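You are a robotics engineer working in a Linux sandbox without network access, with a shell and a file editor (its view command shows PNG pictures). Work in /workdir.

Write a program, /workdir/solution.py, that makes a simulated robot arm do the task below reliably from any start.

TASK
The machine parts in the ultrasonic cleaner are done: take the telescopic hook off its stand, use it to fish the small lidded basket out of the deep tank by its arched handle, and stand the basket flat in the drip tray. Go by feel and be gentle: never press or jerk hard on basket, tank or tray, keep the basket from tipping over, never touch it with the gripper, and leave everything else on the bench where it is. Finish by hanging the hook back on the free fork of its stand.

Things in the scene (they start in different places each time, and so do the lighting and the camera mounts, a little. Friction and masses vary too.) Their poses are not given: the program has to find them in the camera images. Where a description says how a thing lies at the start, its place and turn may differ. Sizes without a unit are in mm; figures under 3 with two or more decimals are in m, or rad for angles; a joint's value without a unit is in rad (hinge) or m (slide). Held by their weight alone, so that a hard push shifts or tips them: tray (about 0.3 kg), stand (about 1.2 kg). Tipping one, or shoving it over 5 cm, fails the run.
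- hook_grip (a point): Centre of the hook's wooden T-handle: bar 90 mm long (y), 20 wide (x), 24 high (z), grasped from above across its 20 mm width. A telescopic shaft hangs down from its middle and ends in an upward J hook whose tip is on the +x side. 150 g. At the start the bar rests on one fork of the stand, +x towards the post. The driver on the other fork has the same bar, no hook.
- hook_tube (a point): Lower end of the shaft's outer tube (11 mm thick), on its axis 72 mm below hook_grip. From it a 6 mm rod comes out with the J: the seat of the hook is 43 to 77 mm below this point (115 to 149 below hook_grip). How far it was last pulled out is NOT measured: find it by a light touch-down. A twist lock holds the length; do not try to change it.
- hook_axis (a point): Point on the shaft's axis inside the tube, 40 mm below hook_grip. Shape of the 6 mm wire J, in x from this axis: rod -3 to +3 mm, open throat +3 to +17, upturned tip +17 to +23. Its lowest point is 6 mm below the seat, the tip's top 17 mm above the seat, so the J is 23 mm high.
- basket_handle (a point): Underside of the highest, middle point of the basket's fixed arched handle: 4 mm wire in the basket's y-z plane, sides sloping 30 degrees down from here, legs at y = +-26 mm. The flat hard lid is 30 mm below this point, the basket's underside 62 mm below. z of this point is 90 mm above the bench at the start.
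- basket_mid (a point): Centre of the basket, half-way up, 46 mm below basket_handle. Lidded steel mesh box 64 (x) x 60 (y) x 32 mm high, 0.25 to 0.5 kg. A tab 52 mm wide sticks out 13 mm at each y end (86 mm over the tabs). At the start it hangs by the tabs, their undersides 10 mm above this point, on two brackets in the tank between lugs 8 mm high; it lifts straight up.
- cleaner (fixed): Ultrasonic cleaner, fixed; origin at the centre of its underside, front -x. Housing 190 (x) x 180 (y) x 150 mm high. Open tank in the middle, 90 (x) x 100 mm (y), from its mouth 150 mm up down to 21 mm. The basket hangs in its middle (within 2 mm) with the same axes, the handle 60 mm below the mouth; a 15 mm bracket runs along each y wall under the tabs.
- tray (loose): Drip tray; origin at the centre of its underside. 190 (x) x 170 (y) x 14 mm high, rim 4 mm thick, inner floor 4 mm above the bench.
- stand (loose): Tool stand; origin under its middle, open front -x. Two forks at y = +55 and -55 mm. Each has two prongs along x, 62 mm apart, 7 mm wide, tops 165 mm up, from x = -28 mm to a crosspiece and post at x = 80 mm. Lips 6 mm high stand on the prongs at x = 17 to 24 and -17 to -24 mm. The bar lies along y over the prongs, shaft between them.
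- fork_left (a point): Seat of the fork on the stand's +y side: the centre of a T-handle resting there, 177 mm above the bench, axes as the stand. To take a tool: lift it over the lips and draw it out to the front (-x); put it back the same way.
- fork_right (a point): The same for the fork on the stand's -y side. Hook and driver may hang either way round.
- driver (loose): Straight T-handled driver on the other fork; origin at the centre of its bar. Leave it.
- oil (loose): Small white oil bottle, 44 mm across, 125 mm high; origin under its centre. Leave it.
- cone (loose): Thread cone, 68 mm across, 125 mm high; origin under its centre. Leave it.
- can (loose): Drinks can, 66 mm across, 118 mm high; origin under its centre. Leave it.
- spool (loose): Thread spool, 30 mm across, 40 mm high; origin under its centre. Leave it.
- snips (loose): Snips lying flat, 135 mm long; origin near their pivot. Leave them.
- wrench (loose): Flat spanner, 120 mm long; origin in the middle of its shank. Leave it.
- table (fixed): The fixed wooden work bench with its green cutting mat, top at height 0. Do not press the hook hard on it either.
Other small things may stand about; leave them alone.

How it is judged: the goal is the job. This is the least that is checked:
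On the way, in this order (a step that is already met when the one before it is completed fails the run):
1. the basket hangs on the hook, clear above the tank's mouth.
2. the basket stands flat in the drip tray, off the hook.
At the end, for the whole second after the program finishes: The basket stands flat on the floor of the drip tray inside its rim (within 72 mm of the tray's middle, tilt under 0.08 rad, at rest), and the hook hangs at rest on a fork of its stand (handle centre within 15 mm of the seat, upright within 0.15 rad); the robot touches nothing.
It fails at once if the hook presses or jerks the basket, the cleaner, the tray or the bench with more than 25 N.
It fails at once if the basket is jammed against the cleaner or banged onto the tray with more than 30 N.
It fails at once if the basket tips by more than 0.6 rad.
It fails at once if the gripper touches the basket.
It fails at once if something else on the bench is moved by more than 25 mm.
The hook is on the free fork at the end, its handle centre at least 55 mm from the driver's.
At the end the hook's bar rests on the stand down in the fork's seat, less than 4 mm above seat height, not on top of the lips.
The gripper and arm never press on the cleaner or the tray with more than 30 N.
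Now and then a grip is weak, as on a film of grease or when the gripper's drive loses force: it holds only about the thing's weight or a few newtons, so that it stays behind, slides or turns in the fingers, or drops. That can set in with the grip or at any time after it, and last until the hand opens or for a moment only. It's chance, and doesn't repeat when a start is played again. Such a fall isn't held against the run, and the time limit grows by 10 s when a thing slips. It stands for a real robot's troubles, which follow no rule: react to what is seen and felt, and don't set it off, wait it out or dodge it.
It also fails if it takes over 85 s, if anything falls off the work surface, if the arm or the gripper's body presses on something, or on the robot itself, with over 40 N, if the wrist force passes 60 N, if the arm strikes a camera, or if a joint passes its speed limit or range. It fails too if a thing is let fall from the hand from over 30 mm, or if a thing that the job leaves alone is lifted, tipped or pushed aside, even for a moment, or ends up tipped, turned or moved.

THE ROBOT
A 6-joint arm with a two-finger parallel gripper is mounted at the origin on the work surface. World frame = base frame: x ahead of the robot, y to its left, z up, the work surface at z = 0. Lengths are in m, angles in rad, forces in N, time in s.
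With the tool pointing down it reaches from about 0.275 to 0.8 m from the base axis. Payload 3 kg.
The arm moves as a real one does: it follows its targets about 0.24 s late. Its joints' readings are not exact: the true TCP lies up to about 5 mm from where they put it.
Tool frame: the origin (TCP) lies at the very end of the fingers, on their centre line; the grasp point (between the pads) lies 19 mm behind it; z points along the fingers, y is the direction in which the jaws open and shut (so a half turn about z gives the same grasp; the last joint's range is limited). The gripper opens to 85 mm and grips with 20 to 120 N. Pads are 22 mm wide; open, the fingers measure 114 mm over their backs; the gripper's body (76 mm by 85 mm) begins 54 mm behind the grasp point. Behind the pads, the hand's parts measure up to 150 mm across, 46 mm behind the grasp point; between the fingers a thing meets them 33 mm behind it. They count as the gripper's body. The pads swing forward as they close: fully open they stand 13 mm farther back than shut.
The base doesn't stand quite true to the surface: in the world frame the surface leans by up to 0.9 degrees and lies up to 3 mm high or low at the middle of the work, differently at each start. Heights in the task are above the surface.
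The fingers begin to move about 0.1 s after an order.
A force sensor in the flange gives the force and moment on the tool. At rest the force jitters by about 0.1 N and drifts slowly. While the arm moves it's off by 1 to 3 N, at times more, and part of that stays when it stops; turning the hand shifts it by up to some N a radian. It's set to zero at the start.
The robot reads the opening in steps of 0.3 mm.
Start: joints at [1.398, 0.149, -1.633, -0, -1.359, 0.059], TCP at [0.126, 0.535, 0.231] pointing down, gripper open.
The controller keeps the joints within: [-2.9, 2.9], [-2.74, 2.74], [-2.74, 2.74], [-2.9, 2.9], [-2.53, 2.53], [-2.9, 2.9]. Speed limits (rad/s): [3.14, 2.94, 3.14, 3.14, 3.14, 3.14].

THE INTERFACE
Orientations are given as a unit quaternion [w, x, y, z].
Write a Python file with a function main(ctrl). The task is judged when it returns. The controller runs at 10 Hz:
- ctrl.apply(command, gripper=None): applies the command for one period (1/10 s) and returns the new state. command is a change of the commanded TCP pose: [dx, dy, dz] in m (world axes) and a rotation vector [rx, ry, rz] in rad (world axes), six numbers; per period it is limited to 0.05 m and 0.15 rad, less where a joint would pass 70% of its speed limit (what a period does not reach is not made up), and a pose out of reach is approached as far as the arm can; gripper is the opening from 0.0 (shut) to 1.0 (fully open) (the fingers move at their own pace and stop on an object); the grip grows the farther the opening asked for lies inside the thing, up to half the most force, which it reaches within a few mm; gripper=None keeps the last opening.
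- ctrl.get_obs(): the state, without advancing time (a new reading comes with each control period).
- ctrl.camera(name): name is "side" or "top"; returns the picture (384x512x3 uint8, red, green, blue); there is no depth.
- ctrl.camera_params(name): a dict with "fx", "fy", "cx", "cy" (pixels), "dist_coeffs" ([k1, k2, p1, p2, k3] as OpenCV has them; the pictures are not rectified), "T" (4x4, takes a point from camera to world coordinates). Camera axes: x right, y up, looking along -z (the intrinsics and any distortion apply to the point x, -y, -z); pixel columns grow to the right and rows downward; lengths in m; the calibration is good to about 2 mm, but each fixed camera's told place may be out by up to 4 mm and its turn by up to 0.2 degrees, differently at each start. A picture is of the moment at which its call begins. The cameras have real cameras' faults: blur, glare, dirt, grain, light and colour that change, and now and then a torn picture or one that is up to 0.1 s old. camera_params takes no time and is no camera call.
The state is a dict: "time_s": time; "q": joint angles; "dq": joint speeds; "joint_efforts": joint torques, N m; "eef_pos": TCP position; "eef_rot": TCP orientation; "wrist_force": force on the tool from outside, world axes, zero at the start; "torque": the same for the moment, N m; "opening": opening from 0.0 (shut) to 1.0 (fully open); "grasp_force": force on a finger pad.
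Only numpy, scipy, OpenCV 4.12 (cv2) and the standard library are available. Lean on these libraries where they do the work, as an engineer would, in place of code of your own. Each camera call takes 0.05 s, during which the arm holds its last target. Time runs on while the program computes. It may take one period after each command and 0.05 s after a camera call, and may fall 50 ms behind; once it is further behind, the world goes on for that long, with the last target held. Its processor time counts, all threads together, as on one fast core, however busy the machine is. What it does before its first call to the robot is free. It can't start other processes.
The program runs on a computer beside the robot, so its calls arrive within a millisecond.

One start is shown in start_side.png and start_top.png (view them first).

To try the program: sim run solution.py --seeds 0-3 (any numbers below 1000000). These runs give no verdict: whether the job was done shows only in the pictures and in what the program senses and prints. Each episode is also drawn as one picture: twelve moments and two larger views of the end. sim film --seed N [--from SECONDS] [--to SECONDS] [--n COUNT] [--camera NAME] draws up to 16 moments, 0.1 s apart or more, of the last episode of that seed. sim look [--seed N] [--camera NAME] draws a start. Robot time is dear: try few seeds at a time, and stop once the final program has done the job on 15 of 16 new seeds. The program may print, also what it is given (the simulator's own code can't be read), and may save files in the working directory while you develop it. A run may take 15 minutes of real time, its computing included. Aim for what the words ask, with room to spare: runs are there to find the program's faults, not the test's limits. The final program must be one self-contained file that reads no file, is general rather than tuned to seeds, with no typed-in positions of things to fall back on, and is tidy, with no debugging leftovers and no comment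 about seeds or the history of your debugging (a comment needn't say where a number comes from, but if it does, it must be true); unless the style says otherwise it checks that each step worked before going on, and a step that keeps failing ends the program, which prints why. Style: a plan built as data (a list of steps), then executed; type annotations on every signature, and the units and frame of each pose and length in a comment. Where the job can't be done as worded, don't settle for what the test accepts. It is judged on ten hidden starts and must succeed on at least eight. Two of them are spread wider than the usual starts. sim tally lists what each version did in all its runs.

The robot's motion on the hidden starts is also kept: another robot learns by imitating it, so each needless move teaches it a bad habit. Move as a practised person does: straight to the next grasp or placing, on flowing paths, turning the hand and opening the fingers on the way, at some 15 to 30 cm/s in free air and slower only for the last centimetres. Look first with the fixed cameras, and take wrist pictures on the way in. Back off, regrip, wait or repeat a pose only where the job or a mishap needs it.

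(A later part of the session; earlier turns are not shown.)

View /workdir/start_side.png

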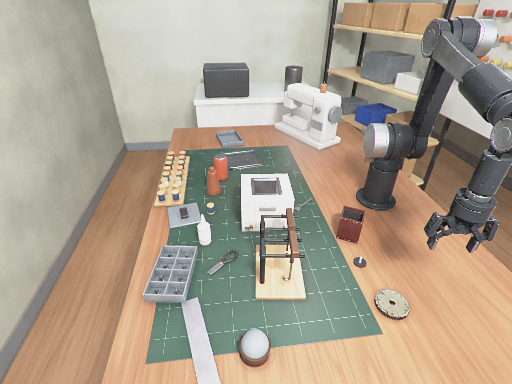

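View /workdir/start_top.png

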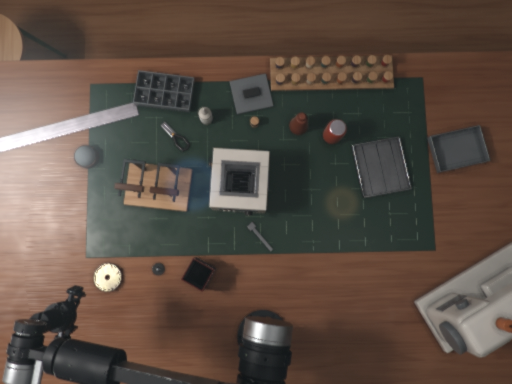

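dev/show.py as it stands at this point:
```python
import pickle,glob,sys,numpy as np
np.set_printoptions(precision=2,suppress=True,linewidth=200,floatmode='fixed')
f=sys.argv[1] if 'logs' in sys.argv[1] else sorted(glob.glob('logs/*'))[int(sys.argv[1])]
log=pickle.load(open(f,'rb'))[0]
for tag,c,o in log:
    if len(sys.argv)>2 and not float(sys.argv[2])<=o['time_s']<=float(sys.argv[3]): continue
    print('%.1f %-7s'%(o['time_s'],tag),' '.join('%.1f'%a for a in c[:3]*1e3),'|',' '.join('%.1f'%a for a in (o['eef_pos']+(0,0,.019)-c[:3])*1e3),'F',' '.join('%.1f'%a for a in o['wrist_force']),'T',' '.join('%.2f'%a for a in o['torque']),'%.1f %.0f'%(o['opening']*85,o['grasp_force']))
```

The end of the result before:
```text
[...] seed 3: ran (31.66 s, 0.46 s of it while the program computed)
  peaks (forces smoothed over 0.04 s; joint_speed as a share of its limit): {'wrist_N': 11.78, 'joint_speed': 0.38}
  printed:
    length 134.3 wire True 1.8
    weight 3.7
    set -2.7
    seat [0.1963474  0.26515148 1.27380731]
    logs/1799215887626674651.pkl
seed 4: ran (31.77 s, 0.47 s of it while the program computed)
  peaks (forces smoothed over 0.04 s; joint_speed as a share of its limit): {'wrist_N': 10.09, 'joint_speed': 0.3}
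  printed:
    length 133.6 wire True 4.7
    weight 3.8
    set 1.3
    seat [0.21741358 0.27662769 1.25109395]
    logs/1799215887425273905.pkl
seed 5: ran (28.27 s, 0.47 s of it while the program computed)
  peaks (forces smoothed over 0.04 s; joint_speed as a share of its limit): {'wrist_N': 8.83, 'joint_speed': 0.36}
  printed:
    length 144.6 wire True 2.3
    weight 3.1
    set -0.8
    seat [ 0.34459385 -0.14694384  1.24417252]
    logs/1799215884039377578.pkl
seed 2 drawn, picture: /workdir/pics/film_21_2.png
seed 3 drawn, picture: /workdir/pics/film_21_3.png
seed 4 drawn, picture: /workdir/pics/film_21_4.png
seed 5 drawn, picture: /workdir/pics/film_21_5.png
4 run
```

```bash
cd /workdir; python3 dev/show.py logs/1799215887425273905.pkl 2 25 | awk '$2!="carry" && $2!="out" || NR%4==0'; for f in logs/17992158857* logs/17992158876* logs/17992158840*; do python3 dev/show.py $f | grep -B2 -E "ease|slide"; echo; done
```

```text
2.1 reach   386.4 425.0 254.5 | -55.9 26.0 3.6 F 1.5 0.3 1.0 T -0.01 -0.01 0.01 55.1 0
2.2 reach   410.2 415.0 254.9 | -55.9 26.1 3.7 F 0.8 -0.6 0.6 T -0.02 -0.05 0.01 55.1 0
2.3 reach   434.1 404.9 255.4 | -55.9 26.2 3.8 F 0.7 -1.1 -0.5 T -0.03 -0.01 -0.01 55.1 0
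2.4 reach   457.3 395.1 255.8 | -55.2 26.0 4.1 F 1.6 -1.0 -0.3 T -0.03 -0.04 0.00 55.1 0
2.5 reach   476.3 387.0 255.2 | -50.6 24.1 5.2 F 1.8 -1.2 0.1 T -0.02 -0.04 0.02 55.1 0
2.6 reach   489.2 381.6 250.0 | -41.2 20.2 10.6 F 2.0 -0.4 -0.5 T -0.02 -0.08 0.02 55.1 0
2.7 reach   497.4 378.1 240.2 | -30.4 15.4 18.8 F 1.9 -1.3 0.7 T -0.04 -0.08 -0.01 55.1 0
2.8 reach   501.5 376.3 225.2 | -21.3 9.7 28.9 F 1.9 -1.1 1.1 T -0.04 -0.07 -0.01 55.1 0
2.9 reach   502.0 376.1 212.4 | -12.5 4.8 32.7 F 1.9 -1.4 -0.2 T -0.07 -0.07 0.00 55.1 0
3.0 reach   502.0 376.1 200.9 | -4.3 4.0 34.3 F 2.4 0.7 0.6 T -0.03 -0.10 -0.00 55.1 0
3.1 reach   502.0 376.1 189.4 | -0.3 3.6 33.4 F 2.7 -0.9 -0.2 T -0.02 -0.10 0.02 55.1 0
3.2 reach   502.0 376.1 179.9 | -0.1 2.0 28.1 F 2.8 -1.1 0.5 T -0.03 -0.08 -0.00 55.1 0
3.3 reach   502.0 376.1 176.6 | -0.1 1.2 18.6 F 3.3 -0.8 0.2 T -0.04 -0.10 -0.01 55.1 0
3.4 reach   502.0 376.1 176.6 | -0.2 0.7 9.4 F 3.4 -0.3 0.3 T -0.02 -0.10 0.01 55.1 0
3.5 reach   502.0 376.1 176.6 | -0.1 0.5 4.6 F 3.1 -0.8 -0.2 T -0.04 -0.09 0.01 55.1 0
3.6 close   502.0 376.1 176.6 | 0.0 0.5 2.6 F 3.0 -0.7 0.5 T -0.02 -0.10 0.01 55.1 0
3.7 close   502.0 376.1 176.6 | 0.2 0.5 1.7 F 2.8 -0.5 -0.1 T -0.00 -0.10 0.01 41.9 0
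3.8 close   502.0 376.1 176.6 | 0.1 0.5 1.3 F 2.7 -0.3 0.1 T -0.02 -0.09 0.02 26.9 0
3.9 close   502.0 376.1 176.6 | 0.3 0.5 1.3 F 3.5 1.0 7.4 T 0.22 -0.25 0.01 19.3 59
4.0 out     502.0 376.1 180.1 | 0.3 0.5 -2.3 F 3.5 1.3 7.7 T 0.23 -0.23 0.01 19.3 59
4.4 out     498.8 374.2 223.4 | 0.9 0.3 -33.8 F 2.4 -0.4 -3.1 T -0.01 -0.09 0.00 19.3 59
4.8 out     456.6 349.3 275.1 | 27.7 12.4 -27.5 F 2.9 -2.0 -1.6 T -0.04 -0.05 0.00 19.3 59
5.2 out     457.4 337.2 354.6 | 0.5 7.4 -41.7 F 3.2 -0.3 -2.2 T -0.01 -0.08 0.01 19.3 59
5.6 out     476.6 261.2 367.5 | -11.0 49.8 -2.3 F 2.3 0.7 -0.6 T 0.03 -0.05 0.02 19.3 58
6.0 out     500.3 167.0 368.6 | -11.2 56.3 4.2 F 1.6 -0.5 -2.5 T 0.01 -0.04 0.02 19.3 59
6.4 out     518.9 93.5 356.2 | -7.3 37.9 16.2 F -0.2 0.7 -1.1 T -0.01 -0.02 0.01 19.3 59
6.8 out     520.1 88.7 305.3 | -0.6 2.8 31.4 F 0.3 1.0 -2.0 T 0.02 -0.00 0.01 19.3 59
7.2 out     520.1 88.7 269.4 | 0.1 0.6 21.8 F 0.5 0.9 -1.4 T 0.03 -0.02 0.02 19.3 59
7.6 out     520.1 88.7 233.5 | 0.2 0.3 20.9 F 0.1 0.6 -0.8 T 0.02 -0.00 0.00 19.3 59
7.9 touch   520.1 88.7 221.0 | -0.0 0.3 8.3 F 1.3 1.5 -1.1 T 0.05 -0.02 0.01 19.3 59
8.0 touch   520.1 88.7 220.6 | -0.1 0.2 4.4 F 0.4 1.5 -1.5 T 0.04 -0.01 0.01 19.3 59
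8.1 touch   520.1 88.7 220.2 | 0.1 0.3 2.9 F 0.4 1.1 -1.7 T 0.05 -0.02 0.01 19.3 59
8.2 touch   520.1 88.7 219.8 | 0.2 0.3 2.2 F 0.5 0.9 -1.7 T 0.04 -0.02 0.00 19.3 59
8.3 touch   520.1 88.7 219.1 | 0.1 0.3 2.3 F 0.5 1.8 -1.3 T 0.05 -0.03 0.02 19.3 59
8.4 touch   520.1 88.7 218.3 | 0.1 0.3 2.4 F 0.5 1.6 -1.3 T 0.03 -0.02 0.01 19.3 59
8.5 touch   520.1 88.7 217.5 | 0.1 0.3 2.4 F 0.0 1.7 -1.2 T 0.04 -0.00 0.01 19.3 59
8.6 touch   520.1 88.7 216.7 | 0.0 0.3 2.4 F 0.3 1.2 -1.7 T 0.03 -0.01 0.00 19.3 59
8.7 touch   520.1 88.7 215.9 | 0.1 0.3 2.4 F 0.7 0.7 -1.3 T 0.01 -0.03 -0.00 19.3 59
8.8 touch   520.1 88.7 215.1 | 0.1 0.3 2.4 F 0.4 0.8 -1.4 T 0.02 -0.02 0.01 19.3 59
8.9 touch   520.1 88.7 214.3 | 0.0 0.3 2.4 F 0.3 0.4 -1.3 T 0.01 -0.01 0.00 19.3 59
9.0 touch   520.1 88.7 213.5 | 0.1 0.3 2.4 F 0.6 0.3 -1.0 T 0.01 -0.01 -0.01 19.3 59
9.1 touch   520.1 88.7 212.7 | 0.0 0.3 2.4 F 0.3 0.5 -1.1 T 0.03 -0.00 0.00 19.3 59
9.2 touch   520.1 88.7 212.0 | 0.0 0.3 2.3 F 0.1 0.8 -0.3 T 0.03 -0.01 0.02 19.3 59
9.3 touch   520.1 88.7 211.2 | 0.0 0.3 2.4 F 0.3 0.7 -0.8 T 0.00 0.00 0.00 19.3 59
9.4 touch   520.1 88.7 210.4 | 0.0 0.3 2.4 F 0.0 0.8 -0.8 T 0.03 -0.00 0.00 19.3 59
9.5 touch   520.1 88.7 209.6 | 0.0 0.3 2.4 F 0.3 0.7 -0.7 T -0.00 0.00 0.02 19.3 59
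9.6 touch   520.1 88.7 208.8 | 0.1 0.3 2.4 F 0.1 0.3 -0.6 T 0.01 -0.01 0.01 19.3 59
9.7 touch   520.1 88.7 208.0 | 0.1 0.3 2.3 F 0.9 0.8 -0.6 T 0.02 -0.03 0.01 19.3 59
9.8 touch   520.1 88.7 207.2 | 0.0 0.3 2.3 F 0.3 0.7 -1.1 T 0.02 -0.02 -0.00 19.3 59
9.9 touch   520.1 88.7 206.4 | 0.0 0.3 2.4 F 0.6 0.3 -0.9 T 0.02 -0.03 0.02 19.3 59
10.0 touch   520.1 88.7 205.6 | 0.0 0.3 2.3 F 0.8 0.3 -1.0 T 0.01 -0.04 -0.00 19.3 59
10.1 touch   520.1 88.7 204.8 | 0.1 0.3 2.4 F 0.1 0.8 -1.5 T 0.03 -0.01 0.00 19.3 59
10.2 touch   520.1 88.7 204.0 | 0.1 0.3 2.4 F 0.2 0.8 -0.9 T 0.02 0.00 0.00 19.3 59
10.3 touch   520.1 88.7 203.2 | 0.1 0.2 2.4 F -0.1 1.1 -1.1 T 0.03 0.01 0.00 19.3 59
10.4 touch   520.1 88.7 202.4 | 0.1 0.3 2.4 F -0.1 0.9 -1.0 T 0.03 0.01 0.01 19.3 59
10.5 touch   520.1 88.7 201.7 | 0.0 0.3 2.3 F -0.3 0.7 -0.6 T 0.02 -0.01 0.00 19.3 59
10.6 touch   520.1 88.7 200.9 | 0.0 0.3 2.3 F 0.2 1.2 -0.9 T 0.04 -0.00 0.01 19.3 59
10.7 touch   520.1 88.7 200.1 | -0.0 0.3 2.3 F 0.1 0.9 -1.0 T 0.01 -0.00 0.00 19.3 59
10.8 touch   520.1 88.7 199.3 | 0.0 0.3 2.4 F -0.3 0.8 -1.3 T 0.03 0.02 0.01 19.3 59
10.9 touch   520.1 88.7 198.5 | 0.1 0.3 2.4 F -0.4 1.2 -0.9 T 0.04 0.01 -0.01 19.3 59
11.0 touch   520.1 88.7 197.7 | 0.0 0.3 2.4 F 0.4 1.4 -0.9 T 0.05 -0.00 0.01 19.3 59
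11.1 touch   520.1 88.7 196.9 | 0.0 0.3 2.4 F 0.3 1.3 -0.6 T 0.04 -0.00 0.00 19.3 59
11.2 touch   520.1 88.7 196.1 | 0.2 0.3 2.9 F -1.3 1.4 6.6 T 0.10 0.36 -0.00 19.3 60
11.3 ease    520.3 89.0 207.0 | 0.2 0.1 -8.1 F -2.1 1.7 9.2 T 0.11 0.61 -0.01 19.3 60
11.4 ease    520.3 89.0 208.0 | 0.2 0.1 -9.1 F -2.4 1.7 9.3 T 0.11 0.60 -0.00 19.3 60
11.5 ease    520.3 89.0 209.0 | -0.6 -0.1 -10.0 F 2.3 1.3 7.2 T 0.11 -0.65 0.01 19.3 60
11.6 ease    520.3 89.0 211.0 | -2.0 -0.5 -11.5 F 0.1 1.0 -2.0 T 0.05 -0.01 0.01 19.3 59
11.7 ease    520.3 89.0 202.0 | -2.5 -0.6 -0.3 F 0.9 1.5 -2.1 T 0.04 -0.02 0.02 19.3 59
11.8 ease    520.3 89.0 202.0 | -1.6 -0.3 1.4 F 0.6 0.8 -1.6 T 0.03 -0.02 0.01 19.3 59
11.9 ease    520.3 89.0 202.0 | -1.5 -0.4 1.5 F 0.9 1.0 -1.6 T 0.04 -0.03 0.02 19.3 59
12.0 ease    520.3 89.0 202.0 | -0.4 -0.0 1.6 F 0.2 1.1 -1.5 T 0.04 -0.01 0.02 19.3 59
12.1 ease    520.3 89.0 202.0 | 0.4 0.1 1.5 F 0.5 1.2 -1.7 T 0.03 -0.03 0.01 19.3 59
12.2 ease    520.3 89.0 202.0 | 0.8 0.2 1.5 F 0.6 1.1 -1.5 T 0.05 -0.02 0.01 19.3 59
12.3 ease    520.3 89.0 202.0 | 1.0 0.2 1.5 F 0.5 1.3 -1.9 T 0.03 -0.01 0.01 19.3 59
12.4 ease    520.3 89.0 202.0 | 1.1 0.3 1.6 F 0.7 1.2 -1.4 T 0.04 -0.01 0.00 19.3 59
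12.5 ease    520.3 89.0 202.0 | 1.3 0.3 2.0 F 0.4 1.2 -1.7 T 0.04 -0.03 0.00 19.3 59
12.6 ease    520.3 89.0 202.0 | 1.2 0.3 2.2 F 0.2 1.2 -1.7 T 0.05 -0.00 -0.01 19.3 59
12.7 slide   522.6 87.7 202.0 | -1.8 1.4 1.5 F 0.3 1.4 -1.4 T 0.04 0.01 0.01 19.3 59
12.8 slide   526.0 86.0 202.0 | -5.2 3.2 1.4 F 0.4 1.1 -1.1 T 0.03 -0.01 0.01 19.3 59
12.9 slide   529.4 84.3 202.0 | -8.5 4.2 1.4 F -0.1 1.4 -1.3 T 0.05 0.04 -0.00 19.3 59
13.0 slide   532.8 82.5 202.0 | -9.4 4.4 1.2 F -0.3 1.0 -1.1 T 0.01 0.02 0.01 19.3 59
13.1 slide   536.0 80.9 202.0 | -8.0 4.4 1.2 F -0.3 1.4 -1.2 T 0.04 0.02 -0.01 19.3 59
13.2 slide   537.4 80.2 202.0 | -5.2 3.4 0.9 F 0.1 1.2 -1.3 T 0.03 -0.01 -0.00 19.3 59
13.3 slide   538.7 79.5 202.0 | -3.4 2.6 0.4 F 0.2 1.4 -0.6 T 0.01 -0.03 -0.00 19.3 59
13.4 slide   539.9 78.9 202.0 | -2.4 2.2 0.4 F 0.1 1.7 -1.2 T 0.05 -0.03 0.01 19.3 59
13.5 slide   541.2 78.2 202.0 | -2.7 1.9 0.4 F 0.1 1.2 -1.5 T 0.03 0.01 -0.01 19.3 59
13.6 slide   542.5 77.6 202.0 | -2.7 1.9 0.5 F 0.2 1.2 -1.8 T 0.02 -0.01 -0.00 19.3 59
13.7 slide   543.8 76.9 202.0 | -2.7 1.8 0.5 F -0.1 1.8 -1.1 T 0.05 0.00 0.00 19.3 59
13.8 slide   545.0 76.3 202.0 | -2.8 1.8 0.5 F -0.4 1.2 -1.9 T 0.04 0.00 -0.00 19.3 59
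13.9 slide   546.3 75.6 202.0 | -2.8 1.8 0.6 F 0.2 1.1 -2.1 T 0.04 -0.00 0.00 19.3 59
14.0 slide   547.6 75.0 202.0 | -2.8 1.9 0.5 F 0.2 1.4 -1.6 T 0.03 -0.01 0.01 19.3 59
14.1 slide   548.9 74.3 202.0 | -2.8 1.8 0.6 F 0.4 1.1 -1.3 T 0.02 -0.01 0.00 19.3 59
14.2 slide   550.1 73.6 202.0 | -2.8 1.8 0.6 F 0.4 1.0 -1.4 T 0.04 0.00 0.01 19.3 59
14.3 slide   551.4 73.0 202.0 | -2.9 1.7 0.5 F -0.8 2.3 -1.6 T 0.20 0.27 -0.01 19.3 59
14.4 lift    543.1 77.3 202.0 | 6.4 -3.0 0.5 F -0.2 1.4 -1.1 T 0.12 0.15 -0.01 19.3 59
14.5 lift    543.1 77.3 204.9 | 6.4 -3.1 -2.4 F -0.5 1.7 -1.4 T 0.11 0.15 0.00 19.3 59
14.6 lift    543.1 77.3 209.6 | 5.7 -3.2 -6.9 F 0.3 0.9 -1.3 T 0.02 -0.01 0.01 19.3 59
14.7 lift    543.1 77.3 214.3 | 3.4 -3.6 -9.3 F 0.4 1.1 -1.8 T 0.00 0.01 0.01 19.3 59
14.8 lift    543.1 77.3 217.6 | 1.5 -2.7 -8.8 F 0.6 0.3 -1.6 T 0.03 -0.01 -0.01 19.3 59
14.9 lift    543.1 77.3 220.4 | -0.5 -1.8 -8.7 F 0.8 1.0 -1.8 T 0.03 -0.02 0.01 19.3 59
15.0 lift    543.1 77.3 223.2 | -2.3 -1.2 -9.4 F 0.4 0.4 -2.5 T 0.01 -0.00 0.01 19.3 59
15.1 lift    543.1 77.3 226.0 | -2.1 -0.6 -8.6 F 0.1 0.3 -2.0 T 0.01 -0.02 -0.02 19.3 59
15.2 lift    543.1 77.3 228.8 | -0.9 -0.0 -7.3 F 1.2 0.9 -3.4 T 0.06 -0.30 0.02 19.3 59
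15.3 lift    543.1 77.3 231.6 | -0.8 0.1 -7.0 F 0.0 0.7 -5.9 T 0.02 0.07 0.00 19.3 59
15.4 lift    543.1 77.3 234.5 | -0.7 0.1 -6.9 F 0.3 0.4 -4.7 T 0.02 0.06 0.00 19.3 59
15.5 lift    543.1 77.3 237.3 | -0.3 0.3 -6.4 F -0.1 1.4 -5.1 T 0.09 0.03 0.01 19.3 59
15.6 lift    543.1 77.3 240.1 | -0.1 0.3 -6.1 F 0.3 0.4 -5.3 T 0.07 0.00 0.01 19.3 59
15.7 lift    543.1 77.3 242.0 | -0.1 0.3 -5.1 F 0.5 0.7 -5.4 T 0.03 0.03 -0.00 19.3 59
16.0 carry   543.1 77.3 267.2 | -0.2 0.3 -19.9 F -0.4 1.4 -6.8 T 0.10 0.02 0.01 19.3 59
16.4 carry   543.1 77.3 314.6 | 0.4 0.4 -25.8 F 0.5 0.7 -5.8 T 0.06 0.01 0.01 19.3 59
16.8 carry   543.1 77.3 362.0 | 0.3 0.4 -26.2 F 0.9 1.1 -5.6 T 0.09 0.04 0.01 19.3 59
17.2 carry   535.0 40.6 390.0 | 6.2 32.3 -9.5 F -0.2 2.4 -4.3 T 0.22 0.03 -0.00 19.3 59
17.6 carry   516.2 -44.1 390.0 | 13.2 48.6 4.3 F 0.2 1.7 -4.5 T 0.03 -0.01 0.00 19.3 59
18.0 carry   497.4 -129.0 390.0 | 13.4 49.2 4.8 F 0.7 1.3 -4.7 T 0.00 -0.04 0.00 19.3 59
18.4 carry   478.7 -213.8 390.0 | 10.6 49.9 4.9 F 0.0 0.7 -5.9 T 0.04 0.05 0.00 19.3 59
18.8 carry   459.9 -298.7 390.0 | 10.1 50.4 5.5 F 0.3 1.4 -5.1 T 0.04 0.01 0.01 19.3 59
19.2 carry   441.3 -382.9 386.0 | 10.1 49.9 10.0 F 0.7 1.0 -5.2 T 0.06 0.05 0.01 19.3 59
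19.6 carry   434.1 -415.0 327.0 | 3.7 12.8 42.6 F -0.7 0.4 -3.9 T 0.01 0.13 0.01 19.3 59
20.0 carry   434.1 -415.0 267.7 | 0.5 0.8 35.0 F -0.3 0.8 -4.7 T 0.12 0.16 0.01 19.3 59
20.4 carry   434.1 -415.0 213.4 | 0.4 0.2 29.4 F 0.5 0.8 -4.7 T 0.08 0.07 0.01 19.3 59
20.8 set     434.1 -415.0 208.7 | 0.3 0.2 3.6 F -0.1 0.8 -5.1 T 0.02 -0.01 -0.01 19.3 59
20.9 set     434.1 -415.0 206.7 | 0.2 0.2 4.5 F -0.1 0.7 -4.3 T 0.09 0.13 0.01 19.3 59
21.0 set     434.1 -415.0 204.7 | 0.1 0.2 5.0 F -0.5 0.9 -4.4 T 0.08 0.13 -0.02 19.3 59
21.1 set     434.1 -415.0 202.7 | 0.3 0.1 5.1 F -0.6 0.8 -4.4 T 0.02 0.02 -0.01 19.3 59
21.2 set     434.1 -415.0 200.7 | 0.3 0.1 5.2 F -0.5 0.9 -4.2 T -0.01 -0.06 0.01 19.3 59
21.3 set     434.1 -415.0 198.7 | 0.1 0.2 5.2 F -0.4 1.1 -4.4 T 0.04 0.05 -0.00 19.3 59
21.4 set     434.1 -415.0 196.7 | -0.2 0.2 5.1 F -0.1 1.5 -4.6 T 0.06 0.07 0.01 19.3 59
21.5 set     434.1 -415.0 194.7 | 0.1 -0.2 5.5 F 0.5 1.1 -0.9 T 0.03 -0.01 0.01 19.3 59
21.6 unhook  434.1 -415.0 192.7 | 0.1 -0.2 5.7 F -0.3 1.4 -0.6 T 0.03 0.00 -0.01 19.3 59
21.7 unhook  434.1 -415.0 190.0 | 0.0 -0.2 6.2 F 0.2 1.5 -0.6 T 0.04 -0.01 -0.00 19.3 59
21.8 unhook  434.1 -415.0 187.4 | -0.1 -0.1 6.5 F 0.2 1.1 -0.7 T 0.01 0.00 0.00 19.3 59
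21.9 unhook  434.1 -415.0 184.7 | -0.1 -0.1 6.6 F -0.1 1.3 -1.0 T 0.02 -0.02 0.00 19.3 59
22.0 unhook  434.1 -415.0 182.0 | -0.1 -0.0 6.6 F 0.3 0.9 -0.6 T 0.03 -0.01 -0.00 19.3 59
22.1 unhook  434.1 -415.0 180.0 | -0.1 -0.0 6.0 F 0.6 1.3 -1.0 T 0.03 -0.02 0.00 19.3 59
22.2 unhook  434.1 -415.0 180.0 | -0.2 0.0 3.5 F 0.5 1.3 -1.2 T 0.03 -0.01 0.01 19.3 59
22.3 unhook  434.1 -415.0 180.0 | -0.2 0.1 1.8 F 0.9 1.4 -1.4 T 0.04 -0.02 0.02 19.3 59
22.4 unhook  434.1 -415.0 180.0 | -0.2 0.0 1.1 F 1.1 1.7 -1.1 T 0.03 -0.01 0.00 19.3 59
22.5 unhook  432.0 -413.9 180.0 | 2.0 -1.1 0.9 F 0.3 1.4 -0.9 T 0.03 -0.02 0.00 19.3 59
22.6 unhook  428.8 -412.3 180.0 | 4.6 -2.2 -0.2 F 0.6 0.8 -1.0 T 0.01 -0.02 0.00 19.3 59
22.7 unhook  425.6 -410.6 180.0 | 5.7 -2.5 -2.9 F 0.7 1.4 12.2 T -0.04 -0.32 0.01 19.3 62
22.8 unhook  422.4 -409.0 180.0 | 6.9 -3.6 -2.8 F 1.1 0.7 4.3 T -0.15 -0.39 0.01 19.3 60
22.9 unhook  419.2 -407.4 180.0 | 6.7 -3.5 -2.7 F 1.1 -0.2 1.0 T -0.10 -0.21 -0.00 19.3 60
23.0 unhook  416.0 -405.7 180.0 | 6.1 -3.0 -2.3 F 0.7 0.5 -1.8 T 0.03 -0.01 0.01 19.3 59
23.1 unhook  412.8 -404.1 180.0 | 6.4 -3.2 -1.3 F 0.7 0.7 -1.4 T 0.01 -0.03 0.00 19.3 59
23.2 unhook  409.6 -402.4 180.0 | 6.8 -3.5 -0.3 F 0.2 0.8 -1.5 T 0.02 -0.00 0.00 19.3 59
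23.3 unhook  407.4 -401.3 180.0 | 5.9 -3.1 0.2 F 0.4 0.7 -0.9 T 0.01 -0.00 0.00 19.3 59
23.4 home    407.4 -401.3 183.9 | 3.1 -1.7 -3.4 F 0.1 0.3 -2.1 T 0.01 0.00 0.01 19.3 59
23.5 home    407.4 -401.3 193.7 | 1.6 -1.0 -11.9 F -0.0 1.0 -1.9 T 0.03 0.01 0.02 19.3 59
23.6 home    407.4 -401.3 210.8 | 1.3 -1.0 -25.6 F 1.0 -0.1 -2.2 T -0.04 -0.06 0.01 19.3 59
23.7 home    407.4 -401.3 230.6 | -2.1 1.8 -38.9 F -1.4 0.5 -3.2 T 0.05 0.08 -0.02 19.3 59
23.8 home    407.4 -401.3 250.4 | -1.6 1.3 -43.3 F 0.5 0.5 -2.2 T 0.02 0.00 -0.00 19.3 59
23.9 home    407.4 -401.3 270.1 | -0.1 0.6 -44.1 F 0.7 0.8 -1.4 T 0.03 -0.02 0.01 19.3 59
24.0 home    407.4 -401.3 289.9 | 0.0 0.5 -45.1 F -0.1 0.5 -2.8 T 0.04 0.01 0.01 19.3 59
24.1 home    407.4 -401.3 309.7 | 0.0 0.4 -45.6 F 1.0 1.1 -1.3 T 0.03 0.01 0.00 19.3 59
24.2 home    407.5 -399.9 330.5 | 0.0 -1.0 -46.8 F 0.8 2.0 -2.2 T 0.03 0.00 0.00 19.3 59
24.3 home    407.9 -393.5 347.0 | -0.6 -7.3 -43.4 F 0.3 0.7 -2.4 T 0.02 -0.01 -0.00 19.3 59
24.4 home    408.6 -382.4 357.9 | -2.4 -17.4 -35.1 F 0.4 1.1 -1.0 T 0.02 -0.02 -0.01 19.3 59
24.5 home    409.7 -365.6 364.0 | -4.8 -30.1 -25.2 F 0.8 -0.2 -2.1 T -0.05 0.02 0.01 19.3 59
24.6 home    411.2 -341.7 365.1 | -5.1 -43.2 -13.9 F -0.5 1.4 -2.6 T -0.02 0.04 0.00 19.3 59
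24.7 home    412.9 -315.2 365.2 | -2.6 -54.1 -2.6 F 0.1 0.8 -1.4 T -0.04 -0.01 -0.00 19.3 59
24.8 home    414.6 -288.1 365.2 | -2.1 -59.1 1.4 F 1.9 -0.2 -0.8 T -0.01 -0.01 0.00 19.3 59
24.9 home    416.3 -261.0 365.3 | -2.1 -61.5 2.8 F -0.1 0.2 -0.9 T 0.01 0.01 -0.00 19.3 59
25.0 home    418.0 -233.8 365.4 | -1.9 -62.7 3.6 F -0.2 -0.9 -2.0 T -0.02 -0.00 -0.00 19.3 59
9.5 touch   576.5 -21.3 209.6 | 0.1 0.2 2.3 F -0.6 -1.4 -1.3 T -0.00 -0.02 -0.02 19.0 59
9.6 touch   576.5 -21.3 208.8 | 0.2 0.2 2.7 F -1.3 -0.6 5.6 T 0.08 0.24 -0.02 19.0 59
9.7 ease    576.7 -21.0 219.5 | 0.2 0.1 -8.0 F -2.0 -0.4 7.0 T 0.11 0.43 -0.02 19.0 60
9.8 ease    576.7 -21.0 220.5 | 0.2 -0.0 -9.0 F -1.4 -0.9 6.7 T -0.01 0.18 -0.02 19.0 60
9.9 ease    576.7 -21.0 221.5 | -0.5 -0.0 -10.0 F 0.6 -1.3 5.1 T -0.07 -0.47 -0.02 19.0 59
10.0 ease    576.7 -21.0 223.5 | -2.1 -0.0 -11.3 F -0.6 -0.2 -1.1 T 0.01 0.00 -0.02 19.0 59
10.1 ease    576.7 -21.0 214.5 | -2.1 -0.0 0.1 F -0.1 -0.7 -2.1 T 0.02 0.01 -0.00 19.0 59
10.2 ease    576.7 -21.0 214.5 | -1.4 -0.0 1.0 F -0.1 -0.9 -2.0 T 0.02 -0.01 -0.01 19.0 59
10.3 ease    576.7 -21.0 214.5 | -1.4 0.0 1.0 F -0.3 -0.9 -1.8 T 0.01 -0.00 -0.02 19.0 59
10.4 ease    576.7 -21.0 214.5 | -0.2 0.0 1.6 F 0.2 -0.9 -1.8 T 0.02 -0.02 -0.02 19.0 59
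10.5 ease    576.7 -21.0 214.5 | 0.8 0.1 2.2 F -0.6 -0.9 -2.0 T 0.03 -0.01 -0.02 19.0 59
10.6 ease    576.7 -21.0 214.5 | 1.1 0.0 2.3 F -0.4 -0.9 -1.9 T 0.02 0.00 -0.01 19.0 59
10.7 ease    576.7 -21.0 214.5 | 1.4 0.0 2.3 F -0.3 -0.5 -2.0 T 0.01 -0.00 -0.01 19.0 59
10.8 ease    576.7 -21.0 214.5 | 1.3 0.0 2.0 F -0.4 -1.3 -1.9 T 0.02 -0.00 -0.01 19.0 59
10.9 ease    576.7 -21.0 214.5 | 0.6 0.0 1.2 F -0.2 -1.2 -2.0 T 0.02 0.00 -0.02 19.0 59
11.0 ease    576.7 -21.0 214.5 | 0.3 0.0 0.9 F 0.0 -1.1 -1.7 T 0.01 0.00 -0.02 19.0 59
11.1 slide   578.9 -22.5 214.5 | -2.0 1.4 0.8 F 0.2 -1.3 -1.7 T 0.01 -0.01 -0.01 19.0 59
11.2 slide   582.2 -24.5 214.5 | -5.2 3.5 0.9 F 0.0 -1.3 -1.5 T 0.01 0.01 -0.02 19.0 59
11.3 slide   585.4 -26.5 214.5 | -8.3 5.1 1.0 F -0.6 -1.1 -1.9 T 0.01 0.04 -0.01 19.0 59
11.4 slide   588.6 -28.6 214.5 | -8.2 5.4 1.8 F -0.9 -1.0 -1.6 T 0.02 0.02 -0.01 19.0 59
11.5 slide   591.6 -30.5 214.5 | -6.7 5.1 1.5 F -0.8 -0.9 -1.7 T 0.00 0.08 -0.02 19.0 59
11.6 slide   593.0 -31.3 214.5 | -4.2 3.7 0.9 F -0.3 -0.3 -2.0 T 0.01 -0.01 -0.01 19.0 59
11.7 slide   594.2 -32.1 214.5 | -3.4 2.7 0.5 F -0.2 -0.2 -1.1 T -0.00 0.00 0.00 19.0 59
11.8 slide   595.4 -32.8 214.5 | -2.9 2.3 0.4 F 0.1 -0.6 -1.5 T 0.02 -0.00 -0.01 19.0 59
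11.9 slide   596.6 -33.6 214.5 | -2.7 2.1 0.5 F -0.2 -0.8 -1.1 T -0.00 0.00 -0.00 19.0 59
12.0 slide   597.8 -34.4 214.5 | -2.7 2.0 0.5 F -0.0 -0.8 -1.5 T 0.00 -0.01 -0.01 19.0 59
12.1 slide   599.0 -35.1 214.5 | -2.7 2.0 0.5 F -0.4 -0.2 -2.1 T 0.00 -0.00 -0.00 19.0 59
12.2 slide   600.2 -35.9 214.5 | -2.6 2.0 0.5 F -0.1 -0.5 -2.0 T 0.00 -0.02 -0.01 19.0 59
12.3 slide   601.4 -36.6 214.5 | -2.7 2.0 0.5 F 0.0 -0.8 -1.5 T 0.02 0.00 -0.01 19.0 59
12.4 slide   602.6 -37.4 214.5 | -2.7 2.0 0.5 F -0.0 -0.7 -1.6 T 0.04 0.03 -0.01 19.0 59
12.5 slide   603.9 -38.2 214.5 | -2.9 2.0 0.5 F -1.1 -0.2 -1.5 T 0.13 0.20 -0.01 19.0 59

11.4 touch   513.3 -85.5 198.1 | 0.1 0.2 2.4 F -0.2 -0.3 -2.1 T 0.00 0.00 -0.00 19.0 59
11.5 touch   513.3 -85.5 197.3 | 0.2 0.2 2.8 F -1.5 -0.0 5.1 T 0.10 0.33 0.01 19.0 60
11.6 ease    513.5 -85.3 208.1 | 0.2 -0.0 -8.1 F -2.2 0.3 7.4 T 0.15 0.52 -0.01 19.0 60
11.7 ease    513.5 -85.3 209.1 | 0.2 0.0 -9.0 F -1.5 0.2 7.3 T 0.05 0.28 -0.01 19.0 60
11.8 ease    513.5 -85.3 210.1 | -0.6 0.1 -10.0 F 1.1 -0.5 5.6 T -0.10 -0.47 0.02 19.0 60
11.9 ease    513.5 -85.3 212.1 | -2.0 0.3 -11.6 F 0.1 -0.2 -3.0 T -0.02 -0.01 0.00 19.0 59
12.0 ease    513.5 -85.3 203.1 | -2.6 0.3 -0.5 F 0.4 0.3 -2.6 T -0.01 -0.00 -0.01 19.0 59
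12.1 ease    513.5 -85.3 203.1 | -1.7 0.2 1.4 F -0.5 -0.3 -2.2 T -0.01 0.00 0.00 19.0 59
12.2 ease    513.5 -85.3 203.1 | -1.7 0.2 1.4 F -0.3 -0.4 -2.7 T -0.01 0.01 0.01 19.0 59
12.3 ease    513.5 -85.3 203.1 | -0.5 0.1 1.4 F 0.0 -0.6 -1.8 T -0.02 -0.01 -0.00 19.0 59
12.4 ease    513.5 -85.3 203.1 | 0.3 0.0 1.4 F 0.0 -0.5 -2.2 T -0.01 -0.02 0.00 19.0 59
12.5 ease    513.5 -85.3 203.1 | 0.7 -0.0 1.4 F -0.3 -0.7 -2.3 T -0.03 -0.00 0.00 19.0 59
12.6 ease    513.5 -85.3 203.1 | 0.9 -0.1 1.4 F -0.3 -0.3 -2.2 T 0.00 -0.00 0.01 19.0 59
12.7 ease    513.5 -85.3 203.1 | 1.1 -0.1 1.6 F -0.3 -0.4 -2.5 T -0.01 0.01 -0.01 19.0 59
12.8 ease    513.5 -85.3 203.1 | 1.3 -0.1 2.1 F -0.7 -0.4 -2.3 T -0.02 0.01 0.00 19.0 59
12.9 ease    513.5 -85.3 203.1 | 1.3 -0.1 2.2 F -0.5 -0.3 -2.2 T 0.01 0.01 0.00 19.0 59
13.0 slide   516.0 -86.1 203.1 | -1.8 0.9 1.5 F -0.1 -0.4 -2.6 T -0.02 0.02 -0.00 19.0 59
13.1 slide   519.6 -87.4 203.1 | -5.4 2.1 1.5 F -0.2 -0.4 -2.8 T -0.02 -0.01 -0.00 19.0 59
13.2 slide   523.2 -88.6 203.1 | -8.9 3.3 1.4 F -0.8 -0.2 -3.0 T -0.01 0.05 -0.00 19.0 59
13.3 slide   526.9 -89.8 203.1 | -9.4 4.1 1.2 F -1.2 -0.7 -2.9 T 0.02 0.01 0.01 19.0 59
13.4 slide   530.2 -91.0 203.1 | -8.0 3.8 1.2 F 0.1 -0.3 -2.1 T -0.02 -0.01 -0.00 19.0 59
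13.5 slide   531.7 -91.5 203.1 | -5.3 2.6 0.7 F -0.1 -0.3 -1.8 T -0.00 -0.01 0.00 19.0 59
13.6 slide   533.0 -91.9 203.1 | -3.4 1.8 0.4 F -0.4 -0.0 -2.9 T -0.00 -0.01 0.01 19.0 59
13.7 slide   534.4 -92.4 203.1 | -2.7 1.5 0.3 F 0.2 0.1 -2.0 T 0.00 -0.02 -0.00 19.0 59
13.8 slide   535.8 -92.9 203.1 | -2.9 1.4 0.4 F -1.0 -0.4 -1.8 T 0.00 0.02 0.02 19.0 59
13.9 slide   537.1 -93.3 203.1 | -2.9 1.3 0.5 F -0.3 -0.6 -2.2 T -0.01 -0.00 0.00 19.0 59
14.0 slide   538.5 -93.8 203.1 | -2.9 1.3 0.5 F -0.4 -0.0 -1.7 T 0.00 0.00 0.00 19.0 59
14.1 slide   539.8 -94.3 203.1 | -2.9 1.3 0.6 F -1.2 0.1 -1.8 T -0.00 0.00 0.00 19.0 59
14.2 slide   541.2 -94.7 203.1 | -2.9 1.3 0.5 F -0.8 0.4 -1.9 T 0.01 0.01 0.01 19.0 59
14.3 slide   542.5 -95.2 203.1 | -3.0 1.3 0.5 F -0.6 -0.0 -2.5 T -0.01 0.01 0.01 19.0 59
14.4 slide   543.9 -95.7 203.1 | -3.2 1.4 0.4 F -1.2 0.1 -2.1 T 0.07 0.26 0.00 19.0 59

9.3 touch   488.2 77.2 208.6 | 0.1 0.3 2.4 F 0.1 -0.3 -0.2 T -0.06 0.03 0.02 19.0 59
9.4 touch   488.2 77.2 207.8 | 0.2 0.3 2.8 F -1.3 -0.7 6.9 T -0.11 0.33 0.01 19.0 60
9.5 ease    488.4 77.5 218.6 | 0.1 0.1 -8.0 F -2.0 -0.6 8.9 T -0.14 0.58 0.02 19.0 60
9.6 ease    488.4 77.5 219.6 | 0.1 0.0 -9.1 F -2.1 -0.8 9.0 T -0.15 0.57 0.02 19.0 60
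9.7 ease    488.4 77.5 220.6 | -0.7 -0.1 -10.0 F 1.4 -0.4 5.6 T 0.05 -0.44 0.03 19.0 60
9.8 ease    488.4 77.5 222.6 | -2.2 -0.5 -11.1 F 0.1 -1.1 -1.0 T -0.05 0.02 0.03 19.0 59
9.9 ease    488.4 77.5 213.6 | -2.0 -0.4 0.6 F -0.5 -0.4 -1.0 T -0.03 0.03 0.01 19.0 59
10.0 ease    488.4 77.5 213.6 | -1.2 -0.2 2.1 F -0.1 -1.0 -2.1 T -0.03 -0.02 0.03 19.0 59
10.1 ease    488.4 77.5 213.6 | -1.2 -0.2 2.2 F 0.0 -0.8 -1.8 T -0.05 -0.03 0.03 19.0 59
10.2 ease    488.4 77.5 213.6 | 0.1 0.1 2.1 F -0.1 -0.6 -1.9 T -0.02 -0.04 0.03 19.0 59
10.3 ease    488.4 77.5 213.6 | 1.0 0.2 2.2 F -0.4 -0.6 -2.1 T -0.04 0.01 0.01 19.0 59
10.4 ease    488.4 77.5 213.6 | 1.3 0.3 2.2 F -0.1 -0.9 -1.8 T -0.05 0.01 0.03 19.0 59
10.5 ease    488.4 77.5 213.6 | 1.6 0.4 2.2 F -0.2 -0.4 -1.7 T -0.02 0.01 0.00 19.0 59
10.6 ease    488.4 77.5 213.6 | 1.0 0.2 1.4 F -0.4 -0.5 -1.3 T -0.02 0.01 0.01 19.0 59
10.7 ease    488.4 77.5 213.6 | 0.4 0.1 0.8 F -0.3 -0.6 -1.7 T -0.03 0.02 0.01 19.0 59
10.8 slide   491.0 77.7 213.6 | -2.3 -0.2 0.6 F -0.0 -0.8 -1.2 T -0.06 0.01 0.02 19.0 59
10.9 slide   494.8 78.1 213.6 | -6.1 -0.6 0.6 F -0.2 -0.8 -1.2 T -0.05 0.02 0.02 19.0 59
11.0 slide   498.6 78.5 213.6 | -9.7 -1.0 0.8 F -0.5 -0.8 -1.2 T -0.05 0.06 0.01 19.0 59
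11.1 slide   502.4 78.9 213.6 | -10.1 -0.6 1.6 F -0.1 -0.4 -1.3 T -0.05 0.02 0.02 19.0 59
11.2 slide   506.0 79.3 213.6 | -8.9 0.1 1.7 F -0.4 -0.4 -1.6 T -0.04 0.02 0.00 19.0 59
11.3 slide   507.5 79.5 213.6 | -6.4 0.5 1.0 F -0.7 -0.3 -1.5 T -0.06 0.05 0.01 19.0 59
11.4 slide   508.9 79.6 213.6 | -4.5 0.3 0.5 F -0.4 -0.5 -2.2 T -0.02 -0.01 0.00 19.0 59
11.5 slide   510.4 79.8 213.6 | -3.5 0.2 0.3 F -0.7 -0.3 -0.9 T -0.03 0.04 -0.01 19.0 59
11.6 slide   511.8 79.9 213.6 | -3.0 0.1 0.5 F -0.4 -0.4 -1.7 T -0.01 0.03 -0.00 19.0 59
11.7 slide   513.2 80.1 213.6 | -2.6 0.1 0.5 F -0.5 -0.4 -0.9 T -0.05 0.05 0.00 19.0 59
11.8 slide   514.6 80.2 213.6 | -2.5 0.1 0.6 F -1.7 -0.7 -1.5 T -0.05 0.09 -0.01 19.0 59
11.9 slide   516.1 80.4 213.6 | -2.3 0.1 0.6 F -1.2 -1.1 -1.3 T -0.04 0.08 -0.00 19.0 59
12.0 slide   517.5 80.5 213.6 | -2.7 0.0 0.6 F -1.0 -0.6 -1.1 T -0.04 0.06 0.00 19.0 59
12.1 slide   518.9 80.7 213.6 | -2.9 0.0 0.6 F -0.5 -0.7 -1.7 T -0.04 0.03 0.02 19.0 59
12.2 slide   520.3 80.8 213.6 | -3.0 -0.0 0.6 F -1.4 -0.9 -1.3 T -0.07 0.30 0.00 19.0 59
```

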